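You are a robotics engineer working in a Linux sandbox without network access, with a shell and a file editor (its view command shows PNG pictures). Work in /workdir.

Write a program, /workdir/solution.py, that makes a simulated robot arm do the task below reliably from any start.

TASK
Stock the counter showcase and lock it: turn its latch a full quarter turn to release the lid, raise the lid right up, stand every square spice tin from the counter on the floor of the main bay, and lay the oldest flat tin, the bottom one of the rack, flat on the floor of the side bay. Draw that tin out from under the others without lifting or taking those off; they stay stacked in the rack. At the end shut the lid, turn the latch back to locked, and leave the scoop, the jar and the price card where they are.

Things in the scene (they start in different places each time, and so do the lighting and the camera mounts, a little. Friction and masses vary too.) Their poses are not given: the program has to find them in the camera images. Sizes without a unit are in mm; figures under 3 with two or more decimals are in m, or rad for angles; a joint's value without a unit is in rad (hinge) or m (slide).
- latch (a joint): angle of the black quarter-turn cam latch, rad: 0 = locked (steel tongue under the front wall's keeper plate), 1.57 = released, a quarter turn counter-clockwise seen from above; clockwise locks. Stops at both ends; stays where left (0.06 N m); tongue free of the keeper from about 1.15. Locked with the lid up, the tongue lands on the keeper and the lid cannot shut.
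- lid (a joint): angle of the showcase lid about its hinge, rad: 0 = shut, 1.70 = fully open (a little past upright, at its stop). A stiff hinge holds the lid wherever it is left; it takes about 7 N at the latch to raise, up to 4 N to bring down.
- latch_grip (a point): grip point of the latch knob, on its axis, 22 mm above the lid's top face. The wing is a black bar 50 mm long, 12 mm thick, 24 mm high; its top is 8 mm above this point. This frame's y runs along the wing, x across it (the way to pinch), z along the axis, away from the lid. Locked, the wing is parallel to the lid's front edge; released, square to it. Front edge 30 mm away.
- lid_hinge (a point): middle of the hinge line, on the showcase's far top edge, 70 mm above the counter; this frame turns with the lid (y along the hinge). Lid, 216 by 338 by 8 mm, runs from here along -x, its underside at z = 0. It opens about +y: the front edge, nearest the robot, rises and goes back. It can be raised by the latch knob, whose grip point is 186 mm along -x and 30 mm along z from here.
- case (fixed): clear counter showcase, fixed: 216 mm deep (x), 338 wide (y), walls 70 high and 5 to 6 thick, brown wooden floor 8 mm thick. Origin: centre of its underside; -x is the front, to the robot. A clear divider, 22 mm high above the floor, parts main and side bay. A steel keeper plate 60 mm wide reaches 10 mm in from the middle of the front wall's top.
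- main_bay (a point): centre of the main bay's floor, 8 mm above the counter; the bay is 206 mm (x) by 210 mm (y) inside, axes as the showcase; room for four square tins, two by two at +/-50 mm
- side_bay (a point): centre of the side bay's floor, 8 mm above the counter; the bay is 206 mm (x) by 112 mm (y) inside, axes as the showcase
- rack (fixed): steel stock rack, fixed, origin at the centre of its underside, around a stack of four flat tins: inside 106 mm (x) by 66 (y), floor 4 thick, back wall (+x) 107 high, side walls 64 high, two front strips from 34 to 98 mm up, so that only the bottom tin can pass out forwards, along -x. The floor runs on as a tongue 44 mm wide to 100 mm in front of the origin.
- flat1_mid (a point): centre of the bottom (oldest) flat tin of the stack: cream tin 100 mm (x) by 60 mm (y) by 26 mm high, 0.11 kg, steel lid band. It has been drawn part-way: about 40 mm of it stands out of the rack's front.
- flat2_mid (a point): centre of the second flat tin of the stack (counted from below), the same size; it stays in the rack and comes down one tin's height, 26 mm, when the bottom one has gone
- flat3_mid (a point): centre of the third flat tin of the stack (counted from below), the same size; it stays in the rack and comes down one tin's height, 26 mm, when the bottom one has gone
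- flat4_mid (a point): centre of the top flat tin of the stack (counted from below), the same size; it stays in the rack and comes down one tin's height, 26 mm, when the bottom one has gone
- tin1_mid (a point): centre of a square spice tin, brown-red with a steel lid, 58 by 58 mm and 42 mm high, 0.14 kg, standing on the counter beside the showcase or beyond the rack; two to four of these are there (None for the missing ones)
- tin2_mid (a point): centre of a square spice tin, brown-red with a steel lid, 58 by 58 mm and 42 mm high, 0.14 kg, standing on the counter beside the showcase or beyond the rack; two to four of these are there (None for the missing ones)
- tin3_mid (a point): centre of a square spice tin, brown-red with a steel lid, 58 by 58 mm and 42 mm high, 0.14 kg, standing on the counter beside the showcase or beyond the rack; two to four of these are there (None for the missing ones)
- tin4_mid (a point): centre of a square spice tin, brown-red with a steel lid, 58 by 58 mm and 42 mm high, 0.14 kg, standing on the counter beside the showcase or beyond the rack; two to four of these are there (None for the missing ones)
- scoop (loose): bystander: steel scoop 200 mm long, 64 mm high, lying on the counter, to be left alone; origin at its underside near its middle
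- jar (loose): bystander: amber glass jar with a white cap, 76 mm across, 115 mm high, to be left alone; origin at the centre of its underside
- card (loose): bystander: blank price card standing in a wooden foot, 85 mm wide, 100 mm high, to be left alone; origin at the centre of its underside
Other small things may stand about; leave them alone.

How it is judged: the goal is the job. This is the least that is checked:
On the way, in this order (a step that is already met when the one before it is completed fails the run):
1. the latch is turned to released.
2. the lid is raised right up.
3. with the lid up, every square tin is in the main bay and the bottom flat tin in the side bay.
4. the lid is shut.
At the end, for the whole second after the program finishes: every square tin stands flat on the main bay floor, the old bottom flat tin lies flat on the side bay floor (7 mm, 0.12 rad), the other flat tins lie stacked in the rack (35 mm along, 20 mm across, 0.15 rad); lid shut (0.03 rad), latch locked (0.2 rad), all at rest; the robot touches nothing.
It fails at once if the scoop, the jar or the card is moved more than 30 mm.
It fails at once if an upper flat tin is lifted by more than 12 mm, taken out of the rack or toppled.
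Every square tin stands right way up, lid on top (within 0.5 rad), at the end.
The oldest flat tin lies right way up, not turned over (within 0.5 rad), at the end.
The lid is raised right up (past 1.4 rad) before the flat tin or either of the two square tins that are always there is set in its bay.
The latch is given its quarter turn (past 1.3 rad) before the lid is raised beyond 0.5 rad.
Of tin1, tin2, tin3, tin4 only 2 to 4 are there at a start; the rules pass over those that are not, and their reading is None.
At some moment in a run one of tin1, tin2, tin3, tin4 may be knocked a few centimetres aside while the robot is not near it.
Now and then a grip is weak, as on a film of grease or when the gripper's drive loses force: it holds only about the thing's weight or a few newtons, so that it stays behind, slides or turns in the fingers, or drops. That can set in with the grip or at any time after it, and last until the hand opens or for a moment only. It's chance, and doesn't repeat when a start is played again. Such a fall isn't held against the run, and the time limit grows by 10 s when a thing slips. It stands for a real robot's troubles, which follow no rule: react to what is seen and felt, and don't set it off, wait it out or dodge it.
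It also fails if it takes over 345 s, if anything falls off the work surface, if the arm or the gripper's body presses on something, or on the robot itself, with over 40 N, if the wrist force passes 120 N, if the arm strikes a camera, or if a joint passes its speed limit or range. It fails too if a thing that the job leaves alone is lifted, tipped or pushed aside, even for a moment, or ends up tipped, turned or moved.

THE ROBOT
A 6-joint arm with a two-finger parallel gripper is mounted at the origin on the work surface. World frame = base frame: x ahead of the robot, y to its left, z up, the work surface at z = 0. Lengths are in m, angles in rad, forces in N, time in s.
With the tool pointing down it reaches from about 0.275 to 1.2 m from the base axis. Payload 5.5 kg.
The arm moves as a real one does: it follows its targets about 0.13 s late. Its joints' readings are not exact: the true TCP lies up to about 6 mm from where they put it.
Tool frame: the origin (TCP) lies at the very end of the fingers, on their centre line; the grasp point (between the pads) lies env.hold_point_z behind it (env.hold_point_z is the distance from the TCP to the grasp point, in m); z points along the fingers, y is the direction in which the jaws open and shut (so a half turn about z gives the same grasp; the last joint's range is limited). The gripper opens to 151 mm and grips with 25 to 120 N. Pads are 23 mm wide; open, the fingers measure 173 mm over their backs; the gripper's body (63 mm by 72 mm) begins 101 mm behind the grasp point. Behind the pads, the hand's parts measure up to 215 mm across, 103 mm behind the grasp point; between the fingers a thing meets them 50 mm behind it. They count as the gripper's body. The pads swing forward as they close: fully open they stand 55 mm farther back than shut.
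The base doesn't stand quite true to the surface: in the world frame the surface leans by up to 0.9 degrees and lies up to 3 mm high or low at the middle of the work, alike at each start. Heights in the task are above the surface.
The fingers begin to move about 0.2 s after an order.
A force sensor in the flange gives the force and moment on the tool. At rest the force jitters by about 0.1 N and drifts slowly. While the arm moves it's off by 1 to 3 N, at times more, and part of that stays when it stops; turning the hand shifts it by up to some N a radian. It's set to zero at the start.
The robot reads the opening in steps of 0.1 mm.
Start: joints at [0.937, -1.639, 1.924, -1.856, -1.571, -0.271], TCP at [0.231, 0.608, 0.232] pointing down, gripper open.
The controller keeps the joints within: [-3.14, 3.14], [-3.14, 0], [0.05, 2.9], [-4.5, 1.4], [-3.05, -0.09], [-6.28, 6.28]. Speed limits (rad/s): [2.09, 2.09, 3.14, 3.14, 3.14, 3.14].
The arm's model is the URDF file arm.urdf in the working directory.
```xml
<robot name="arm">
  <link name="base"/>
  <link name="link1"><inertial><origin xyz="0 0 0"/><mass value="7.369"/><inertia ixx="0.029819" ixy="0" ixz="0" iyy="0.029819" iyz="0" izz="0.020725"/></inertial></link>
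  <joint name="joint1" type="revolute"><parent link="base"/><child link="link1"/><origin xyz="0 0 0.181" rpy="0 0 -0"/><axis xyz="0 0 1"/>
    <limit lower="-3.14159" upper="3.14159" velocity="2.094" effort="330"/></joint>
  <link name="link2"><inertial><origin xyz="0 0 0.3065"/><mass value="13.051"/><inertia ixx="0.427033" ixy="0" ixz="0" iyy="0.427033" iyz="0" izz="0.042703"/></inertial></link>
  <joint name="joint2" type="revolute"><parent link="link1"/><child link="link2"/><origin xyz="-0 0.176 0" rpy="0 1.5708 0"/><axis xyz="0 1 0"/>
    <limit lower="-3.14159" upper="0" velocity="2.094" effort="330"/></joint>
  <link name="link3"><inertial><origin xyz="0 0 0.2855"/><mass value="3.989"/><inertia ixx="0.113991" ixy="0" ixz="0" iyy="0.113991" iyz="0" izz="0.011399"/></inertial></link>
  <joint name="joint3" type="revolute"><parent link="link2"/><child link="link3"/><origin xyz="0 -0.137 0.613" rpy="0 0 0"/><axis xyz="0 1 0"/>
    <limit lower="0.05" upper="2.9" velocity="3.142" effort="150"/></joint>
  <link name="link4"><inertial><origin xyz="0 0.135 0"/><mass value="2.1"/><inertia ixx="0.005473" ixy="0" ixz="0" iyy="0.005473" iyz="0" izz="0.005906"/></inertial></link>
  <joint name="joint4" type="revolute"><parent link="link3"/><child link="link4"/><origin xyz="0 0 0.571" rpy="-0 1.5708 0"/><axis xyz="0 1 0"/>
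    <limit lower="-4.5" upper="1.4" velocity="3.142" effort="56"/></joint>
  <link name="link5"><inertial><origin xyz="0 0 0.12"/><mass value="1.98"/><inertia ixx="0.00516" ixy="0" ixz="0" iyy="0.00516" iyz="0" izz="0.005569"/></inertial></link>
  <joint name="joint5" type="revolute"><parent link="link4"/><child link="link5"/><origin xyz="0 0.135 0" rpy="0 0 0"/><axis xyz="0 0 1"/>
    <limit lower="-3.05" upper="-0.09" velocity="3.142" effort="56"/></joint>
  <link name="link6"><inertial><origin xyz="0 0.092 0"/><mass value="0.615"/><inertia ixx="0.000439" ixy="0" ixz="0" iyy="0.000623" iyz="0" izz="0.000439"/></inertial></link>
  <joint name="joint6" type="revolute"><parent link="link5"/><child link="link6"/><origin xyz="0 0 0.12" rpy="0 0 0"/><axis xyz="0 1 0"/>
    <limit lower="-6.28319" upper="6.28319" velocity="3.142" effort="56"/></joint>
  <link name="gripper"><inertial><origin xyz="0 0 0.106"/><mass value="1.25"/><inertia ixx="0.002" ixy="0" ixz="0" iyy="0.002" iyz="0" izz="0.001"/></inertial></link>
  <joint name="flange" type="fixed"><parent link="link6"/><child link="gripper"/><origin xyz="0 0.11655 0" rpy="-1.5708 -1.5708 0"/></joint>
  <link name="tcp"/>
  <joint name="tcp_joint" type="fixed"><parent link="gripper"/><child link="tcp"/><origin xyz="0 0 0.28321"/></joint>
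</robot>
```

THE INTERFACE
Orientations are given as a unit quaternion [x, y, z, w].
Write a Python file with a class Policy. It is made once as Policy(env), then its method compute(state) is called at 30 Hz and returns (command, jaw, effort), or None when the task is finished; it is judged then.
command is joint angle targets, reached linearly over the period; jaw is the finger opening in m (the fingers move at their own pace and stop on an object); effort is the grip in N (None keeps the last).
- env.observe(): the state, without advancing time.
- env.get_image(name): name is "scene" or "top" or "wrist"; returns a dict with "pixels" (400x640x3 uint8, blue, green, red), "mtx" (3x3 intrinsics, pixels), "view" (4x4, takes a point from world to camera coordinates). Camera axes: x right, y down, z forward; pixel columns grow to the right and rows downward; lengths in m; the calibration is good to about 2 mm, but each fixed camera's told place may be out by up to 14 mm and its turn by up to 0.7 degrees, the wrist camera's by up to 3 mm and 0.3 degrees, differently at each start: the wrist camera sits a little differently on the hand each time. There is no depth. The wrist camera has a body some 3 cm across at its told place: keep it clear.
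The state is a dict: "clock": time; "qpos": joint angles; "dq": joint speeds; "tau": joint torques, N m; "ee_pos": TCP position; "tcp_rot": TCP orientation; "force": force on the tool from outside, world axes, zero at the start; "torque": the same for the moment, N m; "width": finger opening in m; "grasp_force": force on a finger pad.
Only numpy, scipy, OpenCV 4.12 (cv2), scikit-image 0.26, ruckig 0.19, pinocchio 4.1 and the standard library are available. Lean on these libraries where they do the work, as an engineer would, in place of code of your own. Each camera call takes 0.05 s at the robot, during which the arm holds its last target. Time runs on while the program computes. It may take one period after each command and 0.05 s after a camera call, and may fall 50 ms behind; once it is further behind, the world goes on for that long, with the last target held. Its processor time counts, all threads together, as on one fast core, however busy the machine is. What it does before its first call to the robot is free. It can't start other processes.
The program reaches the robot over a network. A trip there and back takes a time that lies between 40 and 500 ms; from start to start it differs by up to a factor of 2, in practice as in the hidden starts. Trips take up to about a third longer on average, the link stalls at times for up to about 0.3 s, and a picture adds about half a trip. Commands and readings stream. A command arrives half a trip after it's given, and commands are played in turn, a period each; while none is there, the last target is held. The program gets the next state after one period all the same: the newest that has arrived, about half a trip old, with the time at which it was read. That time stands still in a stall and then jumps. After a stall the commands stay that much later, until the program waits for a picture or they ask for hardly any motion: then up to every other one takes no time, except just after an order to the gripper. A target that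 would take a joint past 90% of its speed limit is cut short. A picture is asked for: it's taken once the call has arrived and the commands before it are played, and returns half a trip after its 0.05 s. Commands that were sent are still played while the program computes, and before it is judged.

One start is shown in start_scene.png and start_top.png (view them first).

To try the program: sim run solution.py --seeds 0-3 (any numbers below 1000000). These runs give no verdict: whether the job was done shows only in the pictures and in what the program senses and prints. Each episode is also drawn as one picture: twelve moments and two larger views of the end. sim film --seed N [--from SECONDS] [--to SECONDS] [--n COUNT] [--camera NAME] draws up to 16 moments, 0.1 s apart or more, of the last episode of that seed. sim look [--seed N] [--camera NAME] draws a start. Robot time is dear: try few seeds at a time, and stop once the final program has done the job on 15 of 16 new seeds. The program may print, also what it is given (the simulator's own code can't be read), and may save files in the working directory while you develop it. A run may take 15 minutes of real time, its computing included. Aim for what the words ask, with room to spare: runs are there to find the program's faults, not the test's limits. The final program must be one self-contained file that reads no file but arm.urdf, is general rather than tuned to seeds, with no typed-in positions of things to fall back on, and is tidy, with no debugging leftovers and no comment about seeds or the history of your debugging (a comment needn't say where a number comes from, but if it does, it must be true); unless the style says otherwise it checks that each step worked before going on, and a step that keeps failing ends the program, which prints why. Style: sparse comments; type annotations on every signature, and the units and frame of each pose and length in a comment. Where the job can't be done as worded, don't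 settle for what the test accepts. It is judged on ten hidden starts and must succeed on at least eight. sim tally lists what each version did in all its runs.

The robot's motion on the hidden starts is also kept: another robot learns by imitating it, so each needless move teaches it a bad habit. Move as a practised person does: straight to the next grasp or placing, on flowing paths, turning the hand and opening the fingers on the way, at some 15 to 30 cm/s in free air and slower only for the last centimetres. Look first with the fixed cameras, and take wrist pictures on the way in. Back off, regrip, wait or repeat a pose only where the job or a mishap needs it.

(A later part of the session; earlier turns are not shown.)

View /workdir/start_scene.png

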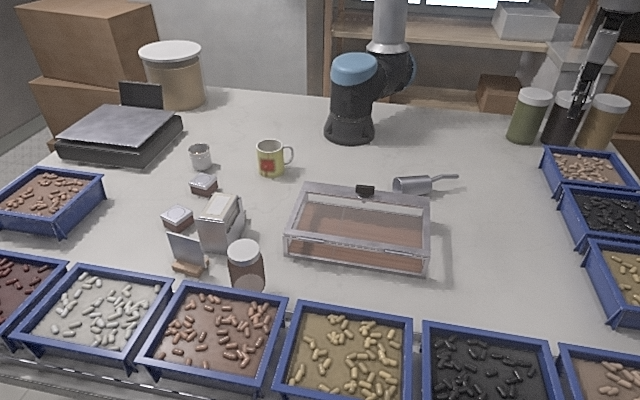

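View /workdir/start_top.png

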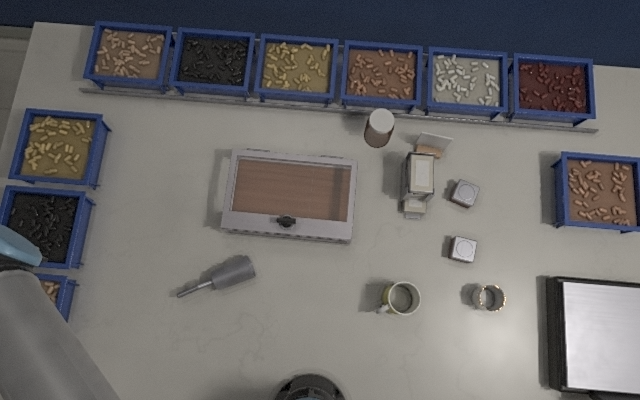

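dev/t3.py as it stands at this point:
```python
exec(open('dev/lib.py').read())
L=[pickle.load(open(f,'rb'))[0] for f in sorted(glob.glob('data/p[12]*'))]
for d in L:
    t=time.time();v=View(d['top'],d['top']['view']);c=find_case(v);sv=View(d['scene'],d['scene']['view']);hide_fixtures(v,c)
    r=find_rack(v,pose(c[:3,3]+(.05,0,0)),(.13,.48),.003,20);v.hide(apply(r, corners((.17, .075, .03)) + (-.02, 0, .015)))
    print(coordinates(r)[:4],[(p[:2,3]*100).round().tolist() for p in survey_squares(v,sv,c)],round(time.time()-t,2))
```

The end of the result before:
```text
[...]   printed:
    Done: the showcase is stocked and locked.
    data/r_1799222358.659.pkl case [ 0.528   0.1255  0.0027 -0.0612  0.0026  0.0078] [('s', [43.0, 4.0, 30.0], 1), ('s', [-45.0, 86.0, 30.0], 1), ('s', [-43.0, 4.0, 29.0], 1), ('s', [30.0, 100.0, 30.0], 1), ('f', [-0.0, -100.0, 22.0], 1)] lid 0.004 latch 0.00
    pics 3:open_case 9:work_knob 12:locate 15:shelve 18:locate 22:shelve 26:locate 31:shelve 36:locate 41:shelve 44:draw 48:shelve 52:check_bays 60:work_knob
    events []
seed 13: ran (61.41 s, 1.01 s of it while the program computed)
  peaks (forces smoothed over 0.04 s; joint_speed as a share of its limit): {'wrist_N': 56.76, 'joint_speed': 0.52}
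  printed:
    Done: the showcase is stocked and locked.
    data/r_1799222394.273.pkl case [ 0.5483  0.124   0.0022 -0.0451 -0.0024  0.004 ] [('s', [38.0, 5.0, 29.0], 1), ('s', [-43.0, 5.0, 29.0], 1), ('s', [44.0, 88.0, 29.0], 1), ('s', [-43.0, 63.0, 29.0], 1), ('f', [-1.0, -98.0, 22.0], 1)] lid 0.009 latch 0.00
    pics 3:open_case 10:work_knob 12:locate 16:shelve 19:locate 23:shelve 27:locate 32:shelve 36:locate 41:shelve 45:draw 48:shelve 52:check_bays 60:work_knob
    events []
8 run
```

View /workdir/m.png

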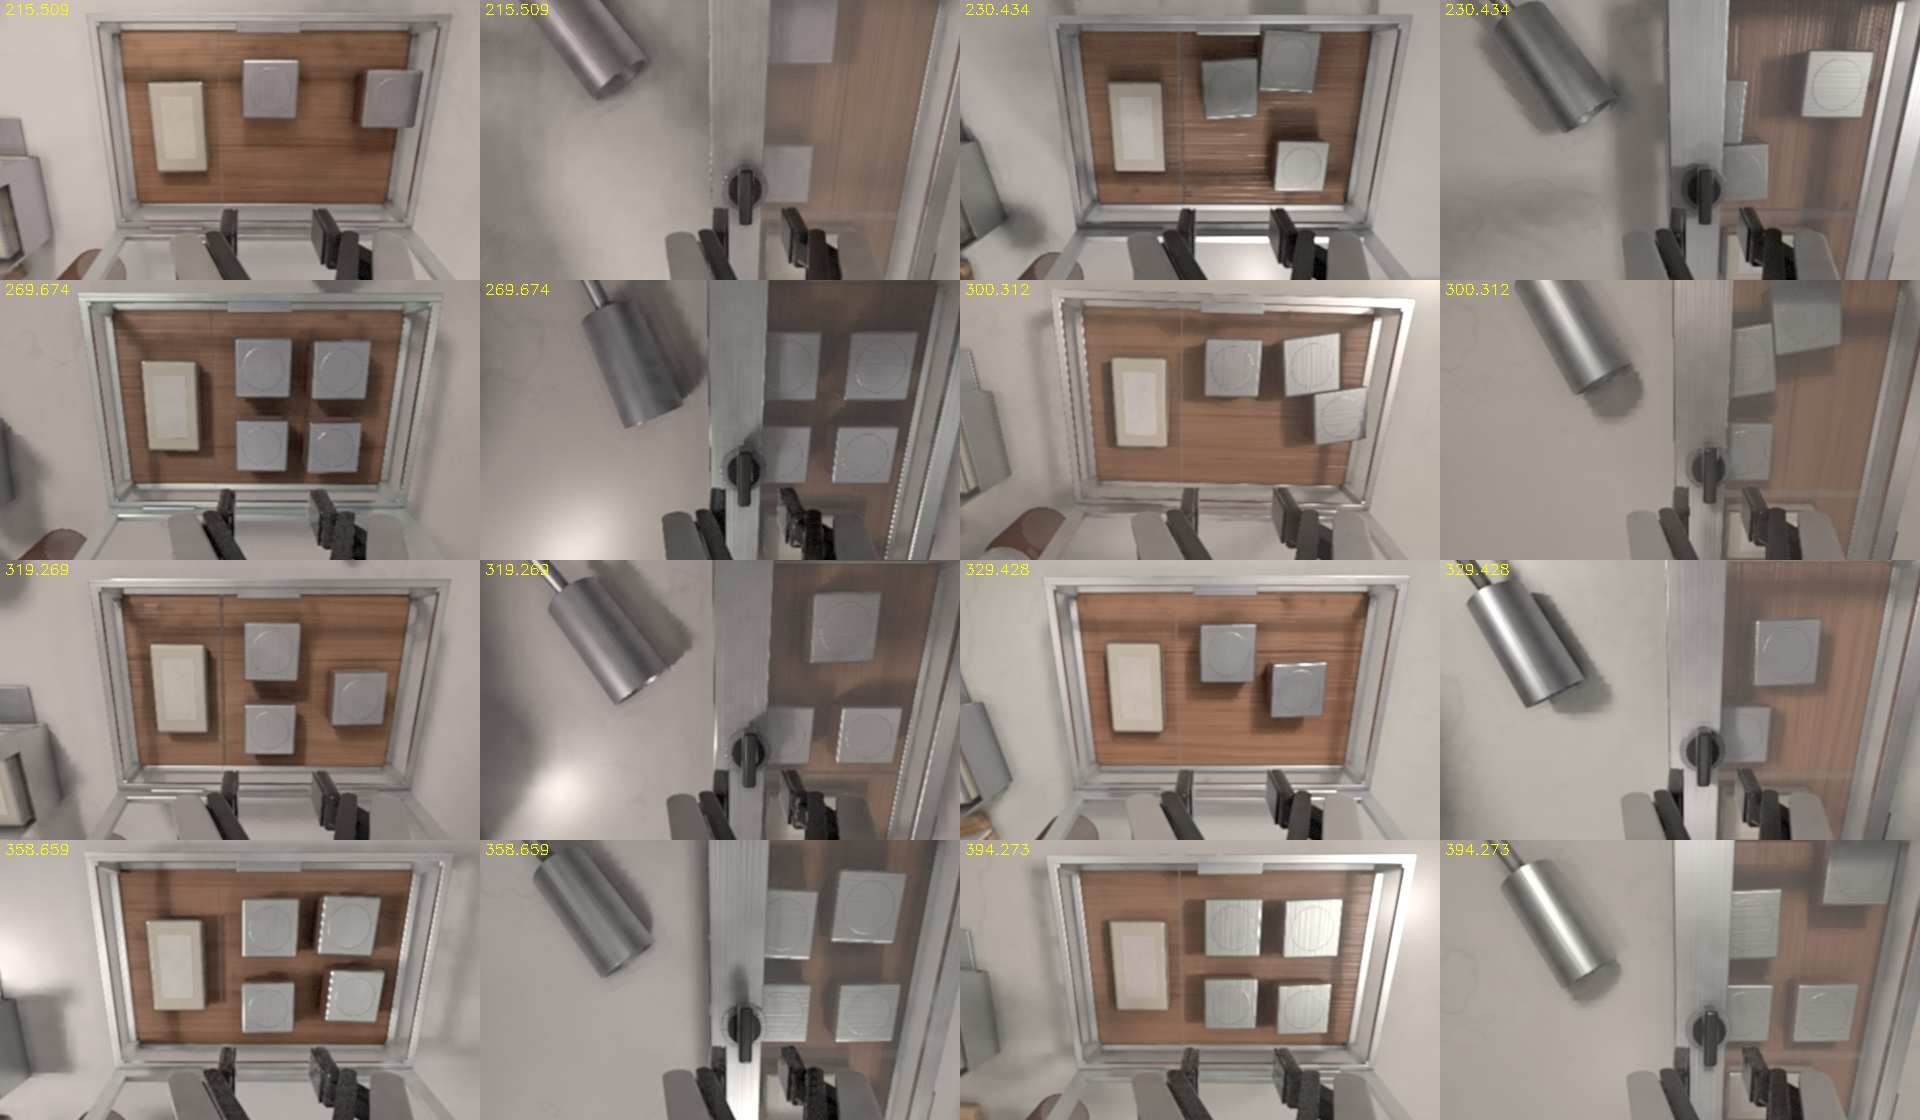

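```bash
cd /workdir; python3 -c "
exec(open('dev/lib.py').read());story('300.312',a=7);story('329.428','m2.png',a=7)
r=Run('300.312');r.table(20,21.5,2);r.table(32,34.5,3);r.table(69,72,3)
r=Run('319.269');r.table(31.2,32,1)
r=Run('269.674');r.table(20.2,21.2,2)
i=[i for i,p in enumerate(r.pics) if 'check' in p['where']][0];v=r.view(i);c=r.pics[i]['case']
print([(round(s,2),coordinates(t),round(v.support(moved(t,SQUARE.edges(v,t))),2),[(round(facing(v,t@f),2),v.tint(apply(t,p)).round(2)) for f,p in zip(SQUARE.faces,SQUARE.patches) if facing(v,t@f)>0.1]) for s,t in find_upright(v,SQUARE,c,c@pose((*MAIN_BAY,.004)),MAIN_HALF-.015,8)])
r=Run('329.428');v=r.view(1);c=find_case(v);hide_fixtures(v,c);k=find_rack(v,pose(c[:3,3]+(.05,0,0)),(.13,.48),.003,20);v.hide(apply(k, corners((.17, .075, .03)) + (-.02, 0, .015)));print(coordinates(c),[t[:2,3] for t in survey_squares(v,r.view(2),c)])
"; python3 -c "
import cv2,numpy as np;cv2.imwrite('m.png',np.vstack([cv2.imread('m.png'),cv2.imread('m2.png')]))"
```

View /workdir/m.png

```text
 20.04 [562.4 419.9  17.7] [0.04 0.  ] F [-4.  10.   8.5] w 57.8/46 g 8 stock/pick/grip/wait 1.68 1.51
 20.11 [562.4 419.9  18.2] [0.04 0.  ] F [-3.9  3.9  2.9] w 57.3/46 g 28 stock/shelve/haul/move 1.68 1.51
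 20.18 [562.4 419.9  20.7] [0.04 0.  ] F [-3.7  4.1  1.9] w 57.3/46 g 28 stock/shelve/haul/move 1.68 1.51
 20.23 [562.4 419.9  26.7] [0.04 0.  ] F [-3.9  4.1  0.1] w 57.3/46 g 28 stock/shelve/haul/move 1.68 1.51
 20.31 [562.4 419.9  36.7] [0.04 0.  ] F [-4.   4.  -1.9] w 57.6/46 g 13 stock/shelve/haul/move 1.68 1.51
 20.37 [562.4 419.9  50.6] [ 0.04 -0.  ] F [-4.9  4.6 -2.2] w 57.8/46 g 7 stock/shelve/haul/move 1.68 1.51
 20.44 [562.3 419.3  66.7] [ 0.04 -0.  ] F [-3.5  4.5 -2.4] w 57.8/46 g 6 stock/shelve/haul/move 1.68 1.51
 20.51 [561.9 417.   81.7] [ 0.04 -0.  ] F [-2.8  2.8 -3.1] w 57.8/46 g 5 stock/shelve/haul/move 1.68 1.51
 20.57 [561.1 412.5  92.5] [ 0.04 -0.  ] F [-3.5  5.  -2.1] w 55.3/46 g 0 stock/shelve/haul/move 1.68 1.51
 20.64 [560.2 407.8  98.4] [ 0.04 -0.  ] F [-1.9  4.5 -0.4] w 46.2/46 g 0 stock/shelve/haul/move 1.68 1.51
 20.71 [559.6 404.2 101.4] [ 0.04 -0.  ] F [-3.7  4.8  0.2] w 46.0/46 g 0 stock/shelve/haul/move 1.68 1.51
 20.77 [559.3 402.6 102.4] [ 0.04 -0.  ] F [-3.7  4.2  0.1] w 46.0/46 g 0 stock/shelve/haul/move 1.68 1.51
 20.84 [559.3 402.6 102.9] [ 0.04 -0.  ] F [-2.9  4.8  0.7] w 46.0/46 g 0 stock/locate/travel/move 1.68 1.51
 20.86 [559.3 402.6 105.4] [ 0.04 -0.  ] F [-3.7  4.7  1. ] w 46.0/46 g 0 stock/locate/travel/move 1.68 1.51
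 20.86 [559.2 402.7 111.4] [ 0.04 -0.  ] F [-3.7  4.7  1. ] w 46.0/46 g 0 stock/locate/travel/move 1.68 1.51
 21.04 [558.8 403.1 121.4] [ 0.04 -0.  ] F [-3.9  3.8 -0.8] w 46.0/46 g 0 stock/locate/travel/move 1.68 1.51
 21.10 [557.8 404.1 135. ] [ 0.04 -0.  ] F [-4.   4.3 -1.3] w 46.0/46 g 0 stock/locate/travel/move 1.68 1.51
 21.18 [556.2 405.8 149.6] [ 0.05 -0.  ] F [-4.1  4.4 -2.6] w 46.0/100 g 0 stock/locate/travel/move 1.68 1.51
 21.24 [554.4 407.7 162.1] [ 0.05 -0.  ] F [-4.1  4.3 -2.8] w 46.0/100 g 0 stock/locate/travel/move 1.68 1.51
 21.31 [552.8 409.3 170.7] [ 0.06 -0.  ] F [-3.7  2.9 -2.9] w 46.0/100 g 0 stock/locate/travel/move 1.68 1.51
 21.37 [551.8 410.3 175.4] [ 0.06 -0.  ] F [-4.7  3.1 -2.8] w 46.0/100 g 0 stock/locate/travel/move 1.68 1.51
 21.43 [551.5 410.7 177.2] [ 0.06 -0.  ] F [-4.5  3.3 -1.2] w 46.0/100 g 0 stock/locate/travel/move 1.68 1.51
 32.00 [ 600.9 -390.1   13.6] [-0.28  0.  ] F [-2.6  4.4  1.7] w 57.3/46 g 28 stock/shelve/haul/move 1.68 1.51
 32.10 [ 600.9 -390.1   24.1] [-0.28  0.  ] F [-2.4  4.7 -3. ] w 57.3/46 g 28 stock/shelve/haul/move 1.68 1.51
 32.20 [ 600.9 -390.1   43.5] [-0.28 -0.  ] F [-3.   3.9 -3.8] w 57.3/46 g 28 stock/shelve/haul/move 1.68 1.51
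 32.30 [ 600.  -388.9   67.5] [-0.28 -0.  ] F [-3.1  3.7 -3.7] w 57.3/46 g 28 stock/shelve/haul/move 1.68 1.51
 32.40 [ 596.3 -383.5   86.2] [-0.28 -0.  ] F [-3.8  3.2 -2.8] w 57.3/46 g 28 stock/shelve/haul/move 1.68 1.51
 32.48 [ 588.8 -372.6   97.6] [-0.27 -0.  ] F [-2.3  3.2 -0.9] w 57.3/46 g 28 stock/shelve/haul/move 1.68 1.51
 32.60 [ 576.8 -355.1  102.5] [-0.26 -0.  ] F [-3.4  5.8  0.2] w 57.3/46 g 28 stock/shelve/haul/move 1.68 1.51
 32.70 [ 561.5 -332.9  103.3] [-0.25 -0.  ] F [-1.8  3.6 -2. ] w 57.3/46 g 28 stock/shelve/haul/move 1.68 1.51
 32.80 [ 545.8 -309.9  103.5] [-0.23 -0.  ] F [ 0.4  2.4 -2.3] w 57.3/46 g 28 stock/shelve/haul/move 1.68 1.51
 32.90 [ 531.2 -286.2  103.7] [-0.22 -0.  ] F [-1.   2.9 -1. ] w 57.3/46 g 28 stock/shelve/haul/move 1.68 1.51
 33.00 [ 520.1 -260.8  103.9] [-0.2 -0. ] F [-2.   4.  -0.7] w 57.3/46 g 28 stock/shelve/haul/move 1.68 1.51
 33.10 [ 513.6 -233.8  104.1] [-0.19 -0.  ] F [-3.   3.1 -3.3] w 57.3/46 g 28 stock/shelve/haul/move 1.68 1.51
 33.20 [ 511.3 -206.1  104.4] [-0.17 -0.  ] F [ -7.6 -27.   -2.8] w 57.2/46 g 30 stock/shelve/haul/move 1.68 1.51
 33.30 [ 524.8 -271.7  105. ] [-0.21 -0.  ] F [-3.9  5.4 -1.7] w 57.3/46 g 60 stock/shelve/haul/move 1.68 1.51
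 33.40 [ 524.8 -271.7  105. ] [-0.21 -0.  ] F [-5.8 15.8 -1.8] w 57.3/65 g 60 stock/shelve/haul/let_go/release/wait 1.68 1.51
 33.50 [ 524.8 -271.7  105. ] [-0.21 -0.  ] F [-2.6  1.5 -1.6] w 57.3/65 g 60 stock/shelve/haul/let_go/release/wait 1.68 1.51
 33.60 [ 524.8 -271.7  105. ] [-0.21 -0.  ] F [-7.6  2.7 -2.3] w 57.3/65 g 59 stock/shelve/haul/let_go/release/wait 1.68 1.51
 33.70 [ 524.8 -271.7  105.6] [-0.21 -0.  ] F [-2.2  3.9 -0.3] w 64.2/65 g 0 stock/locate/travel/move 1.68 1.51
 33.80 [ 524.7 -271.5  110.6] [-0.21 -0.  ] F [-3.3  3.9 -0.2] w 65.0/65 g 0 stock/locate/travel/move 1.68 1.51
 33.90 [ 523.7 -270.1  123.4] [-0.19 -0.  ] F [-2.9  3.7 -0.8] w 65.0/65 g 0 stock/locate/travel/move 1.68 1.51
 34.00 [ 520.6 -265.2  140.3] [-0.14 -0.  ] F [-3.8  4.5 -2.2] w 65.0/100 g 0 stock/locate/travel/move 1.68 1.51
 34.10 [ 515.2 -256.9  154.8] [-0.06 -0.  ] F [-2.4  4.2 -1.8] w 65.0/100 g 0 stock/locate/travel/move 1.68 1.51
 34.20 [ 510.3 -249.3  164.8] [ 0.01 -0.  ] F [-2.7  4.4 -0.7] w 65.0/100 g 0 stock/locate/travel/move 1.68 1.51
 34.29 [ 507.7 -245.2  170. ] [ 0.05 -0.  ] F [-3.2  3.2 -0.5] w 66.4/100 g 0 stock/locate/travel/move 1.68 1.51
 34.40 [ 507.  -244.1  171.4] [ 0.06 -0.  ] F [-4.1  4.4  1.3] w 83.3/100 g 0 stock/locate/travel/move 1.68 1.51
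 69.07 [ 456.4 -231.2   50.4] [ 0.11 -0.14] F [-5.1  4.5 -2.3] w 59.2/48 g 27 stock/draw/shelve/haul/move 1.68 1.51
 69.17 [ 456.4 -231.2   73.7] [ 0.11 -0.14] F [-4.3  2.6 -4.8] w 59.2/48 g 27 stock/draw/shelve/haul/move 1.68 1.51
 69.26 [ 456.4 -231.2   89.6] [ 0.11 -0.14] F [-4.6  2.9 -2.7] w 59.2/48 g 27 stock/draw/shelve/haul/move 1.68 1.51
 69.37 [ 456.4 -231.2   96.6] [ 0.11 -0.14] F [-5.7  3.  -1.4] w 59.2/48 g 27 stock/draw/shelve/haul/move 1.68 1.51
 69.47 [ 456.4 -231.2   97.9] [ 0.11 -0.14] F [-4.8  5.2 -0.5] w 59.2/48 g 27 stock/draw/shelve/haul/move 1.68 1.51
 69.78 [ 456.8 -229.8   97.9] [ 0.11 -0.14] F [-4.5  4.6 -1.7] w 59.2/48 g 27 stock/draw/shelve/set_down/lower/move 1.68 1.51
 69.88 [ 458.9 -222.6   98. ] [ 0.11 -0.14] F [-5.   4.4 -2.2] w 59.2/48 g 27 stock/draw/shelve/set_down/lower/move 1.68 1.51
 69.98 [ 463.5 -206.7   98.1] [ 0.1  -0.14] F [-5.   2.7 -1.7] w 59.2/48 g 27 stock/draw/shelve/set_down/lower/move 1.68 1.51
 70.04 [ 470.2 -183.2   98.3] [ 0.1  -0.14] F [-4.6  1.9 -2. ] w 59.2/48 g 27 stock/draw/shelve/set_down/lower/move 1.68 1.51
 70.18 [ 477.9 -156.5   98.6] [ 0.09 -0.14] F [-3.4  5.7 -0.3] w 59.2/48 g 27 stock/draw/shelve/set_down/lower/move 1.68 1.51
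 70.28 [ 485.6 -129.6   98.9] [ 0.09 -0.14] F [-5.   1.5 -2. ] w 59.2/48 g 27 stock/draw/shelve/set_down/lower/move 1.68 1.51
 70.38 [ 493.4 -102.7   99.1] [ 0.08 -0.14] F [-4.6  2.7 -0.9] w 59.2/48 g 27 stock/draw/shelve/set_down/lower/move 1.68 1.51
 70.48 [ 481.  -143.8   98.3] [ 0.09 -0.14] F [-48.1  -6.    2.4] w 59.2/48 g 39 stock/draw/shelve/set_down/lower/move 1.68 1.51
 70.58 [ 473.5 -168.9   97.9] [ 0.1  -0.14] F [-3.1  4.1 -1.3] w 59.2/67 g 34 stock/draw/shelve/set_down/let_go/release/wait 1.68 1.51
 70.68 [ 473.5 -168.9   97.9] [ 0.1  -0.14] F [-1.1 18.  -1.1] w 59.2/67 g 34 stock/draw/shelve/set_down/let_go/release/wait 1.68 1.51
 70.78 [ 473.5 -168.9   97.9] [ 0.1  -0.14] F [-5.6  0.8 -2.5] w 59.2/67 g 34 stock/draw/shelve/set_down/let_go/release/wait 1.68 1.51
 70.88 [ 473.5 -168.9   97.9] [ 0.1  -0.14] F [-4.5 13.5 -1.6] w 59.2/67 g 27 stock/draw/shelve/set_down/let_go/release/wait 1.68 1.51
 70.97 [ 473.5 -168.9   98.5] [ 0.1  -0.14] F [-3.4  3.5 -1. ] w 66.4/67 g 0 stock/locate/travel/move 1.68 1.51
 71.08 [ 473.5 -168.7  103.5] [ 0.09 -0.14] F [-4.6  4.4 -0.5] w 67.0/67 g 0 stock/locate/travel/move 1.68 1.51
 71.18 [ 473.4 -167.6  116.6] [ 0.09 -0.13] F [-5.1  3.9 -0.3] w 67.0/67 g 0 stock/locate/travel/move 1.68 1.51
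 71.28 [ 473.  -163.4  136.1] [ 0.09 -0.11] F [-3.6  3.7 -0.6] w 67.0/100 g 0 stock/locate/travel/move 1.68 1.51
 71.38 [ 472.3 -155.8  154.4] [ 0.08 -0.07] F [-4.6  4.3 -1.5] w 67.0/100 g 0 stock/locate/travel/move 1.68 1.51
 71.47 [ 471.7 -148.8  165.7] [ 0.07 -0.03] F [-5.9  3.3 -2.7] w 67.0/100 g 0 stock/locate/travel/move 1.68 1.51
 71.58 [ 471.3 -145.1  171. ] [ 0.06 -0.01] F [-5.1  4.  -1.8] w 67.0/100 g 0 stock/locate/travel/move 1.68 1.51
 71.68 [ 471.3 -144.2  172.2] [ 0.06 -0.  ] F [-5.   5.3 -0.4] w 72.0/100 g 0 stock/locate/travel/move 1.68 1.51
 31.20 [ 475.4 -259.1  103.9] [-0.2 -0. ] F [ 2.5  2.  -1.3] w 57.3/46 g 28 stock/shelve/haul/move 1.67 1.57
 31.23 [ 471.5 -250.7  103.9] [-0.2 -0. ] F [ 3.8  1.9 -1.5] w 57.3/46 g 28 stock/shelve/haul/move 1.67 1.57
 31.27 [ 468.5 -242.   104. ] [-0.2 -0. ] F [ 2.9  1.2 -0.7] w 57.3/46 g 28 stock/shelve/haul/move 1.67 1.57
 31.30 [ 466.5 -233.   104.1] [-0.2 -0. ] F [ 3.   1.9 -0.5] w 57.3/46 g 28 stock/shelve/haul/move 1.67 1.57
 31.33 [ 465.3 -223.8  104.2] [-0.19 -0.  ] F [ 3.   0.1 -0.6] w 57.3/46 g 28 stock/shelve/haul/move 1.67 1.57
 31.37 [ 465.  -214.6  104.3] [-0.19 -0.  ] F [ 2.4  1.1 -1. ] w 57.3/46 g 28 stock/shelve/haul/move 1.67 1.57
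 31.40 [ 465.6 -205.5  104.4] [-0.19 -0.  ] F [ 2.3  0.9 -1.2] w 57.6/46 g 13 stock/shelve/haul/move 1.67 1.57
 31.43 [ 467.  -196.7  104.5] [-0.19 -0.  ] F [ 0.6  0.5 -0.6] w 57.8/46 g 10 stock/shelve/haul/move 1.67 1.57
 31.47 [ 469.2 -188.4  104.5] [-0.18 -0.  ] F [ 1.7  2.  -1.1] w 57.0/46 g 35 stock/shelve/haul/move 1.67 1.57
 31.50 [ 472.3 -180.6  104.6] [-0.18 -0.  ] F [ 1.8  1.9 -0.9] w 57.0/46 g 35 stock/shelve/haul/move 1.67 1.57
 31.53 [ 476.1 -173.5  104.7] [-0.18 -0.  ] F [0.4 2.5 0.7] w 57.0/46 g 35 stock/shelve/haul/move 1.67 1.57
 31.57 [ 480.6 -167.2  104.8] [-0.18 -0.  ] F [ 1.5  2.7 -0.7] w 57.0/46 g 35 stock/shelve/haul/move 1.67 1.57
 31.60 [ 485.6 -161.6  104.8] [-0.18 -0.  ] F [ 0.9  2.3 -0.5] w 57.0/46 g 35 stock/shelve/haul/move 1.67 1.57
 31.63 [ 490.8 -157.   104.9] [-0.18 -0.  ] F [0.9 2.5 0.3] w 57.0/46 g 35 stock/shelve/haul/move 1.67 1.57
 31.67 [ 495.8 -153.2  104.9] [-0.18 -0.  ] F [ 0.6  3.  -0.3] w 57.0/46 g 35 stock/shelve/haul/move 1.67 1.57
 31.70 [ 500.4 -150.3  104.9] [-0.17 -0.  ] F [ 1.7  3.4 -0.4] w 57.0/46 g 35 stock/shelve/haul/move 1.67 1.57
 31.73 [ 504.3 -148.2  105. ] [-0.17 -0.  ] F [ 1.4  4.3 -0.3] w 57.0/46 g 35 stock/shelve/haul/move 1.67 1.57
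 31.77 [ 507.5 -146.6  105. ] [-0.17 -0.  ] F [ 1.4  3.4 -0.2] w 57.0/46 g 35 stock/shelve/haul/move 1.67 1.57
 31.80 [ 510.5 -145.2  105. ] [-0.17 -0.  ] F [ 2.7  3.2 -0. ] w 57.0/46 g 35 stock/shelve/haul/move 1.67 1.57
 31.83 [ 513.5 -143.9  105. ] [-0.17 -0.  ] F [ 1.9  4.6 -0.3] w 57.0/46 g 35 stock/shelve/haul/move 1.67 1.57
 31.87 [ 516.8 -142.3  105. ] [-0.17 -0.  ] F [ 2.2  3.6 -0.7] w 57.0/46 g 35 stock/shelve/haul/move 1.67 1.57
 31.90 [ 520.7 -140.1  105. ] [-0.17 -0.  ] F [ 2.4  2.5 -0.8] w 57.0/46 g 35 stock/shelve/haul/move 1.67 1.57
 31.93 [ 525.3 -137.1  105.1] [-0.17 -0.  ] F [ 2.4  3.1 -1.4] w 57.0/46 g 35 stock/shelve/haul/move 1.67 1.57
 31.97 [ 530.3 -133.3  105.1] [-0.17 -0.  ] F [ 4.2  2.4 -0.9] w 57.0/46 g 35 stock/shelve/haul/move 1.67 1.57
 32.00 [ 535.4 -128.6  105.2] [-0.17 -0.  ] F [ 3.6  2.  -1.3] w 57.0/46 g 35 stock/shelve/haul/move 1.67 1.57
 20.23 [571.4 410.7  16.7] [-0.28  0.  ] F [11.   1.9  1.9] w 57.3/46 g 27 stock/shelve/haul/move 1.67 1.57
 20.31 [571.4 410.7  18. ] [-0.28  0.  ] F [10.   2.4  2.3] w 57.3/46 g 28 stock/shelve/haul/move 1.67 1.57
 20.37 [571.4 410.7  22.2] [-0.28  0.  ] F [10.3  2.8  1.5] w 57.3/46 g 28 stock/shelve/haul/move 1.67 1.57
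 20.44 [571.4 410.7  30.1] [-0.28  0.  ] F [ 8.9  2.8 -2.1] w 57.3/46 g 27 stock/shelve/haul/move 1.67 1.57
 20.51 [571.4 410.7  42.1] [-0.28  0.  ] F [ 8.5  1.4 -2. ] w 57.8/46 g 6 stock/shelve/haul/move 1.67 1.57
 20.57 [571.4 410.5  57.5] [-0.28 -0.  ] F [10.4  3.6 -2.3] w 57.9/46 g 3 stock/shelve/haul/move 1.67 1.57
 20.64 [571.  409.2  73.4] [-0.28 -0.  ] F [ 9.3  2.5 -2.4] w 57.9/46 g 3 stock/shelve/haul/move 1.67 1.57
 20.71 [570.  405.7  86.6] [-0.27 -0.  ] F [ 9.7  2.8 -2.2] w 57.9/46 g 2 stock/shelve/haul/move 1.67 1.57
 20.77 [568.6 400.9  94.4] [-0.27 -0.  ] F [ 9.3  3.8 -0.8] w 48.1/46 g 0 stock/shelve/haul/move 1.67 1.57
 20.84 [567.4 396.7  98.7] [-0.26 -0.  ] F [10.5  3.4  0.1] w 46.0/46 g 0 stock/shelve/haul/move 1.67 1.57
 20.91 [566.6 394.2 100.6] [-0.26 -0.  ] F [10.2  2.9  1.8] w 46.0/46 g 0 stock/shelve/haul/move 1.67 1.57
 20.98 [566.5 393.7 101.1] [-0.26 -0.  ] F [9.  1.4 1.3] w 46.0/46 g 0 stock/locate/travel/move 1.67 1.57
 21.04 [566.5 393.7 102.4] [-0.26 -0.  ] F [8.1 2.6 0.3] w 46.0/46 g 0 stock/locate/travel/move 1.67 1.57
 21.10 [566.4 393.7 106.5] [-0.26 -0.  ] F [8.8 2.7 0.2] w 46.0/46 g 0 stock/locate/travel/move 1.67 1.57
 21.18 [566.3 393.9 114.3] [-0.25  0.  ] F [10.2  1.9 -0.6] w 46.0/46 g 0 stock/locate/travel/move 1.67 1.57
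[(0.9, array([0.4881, 0.1307, 0.0341, 0.0557, 0.0062, 0.0072]), 0.9, [(1.0, array([ 0.44, -0.03, -0.05], dtype=float32))]), (0.74, array([0.4851, 0.2117, 0.0347, 0.0836, 0.0048, 0.0082]), 0.74, [(0.96, array([ 0.43, -0.03, -0.05], dtype=float32)), (0.18, array([0.17, 0.26, 0.07], dtype=float32))]), (0.68, array([0.5719, 0.1361, 0.0333, 0.0464, 0.0048, 0.0082]), 0.68, [(0.97, array([ 0.47, -0.03, -0.05], dtype=float32)), (0.17, array([0.24, 0.15, 0.03], dtype=float32))])]
[ 0.5476  0.096   0.     -0.0853  0.      0.    ] [array([ 0.5756, -0.3695]), array([0.5635, 0.3935]), array([ 0.6913, -0.2448])]
```

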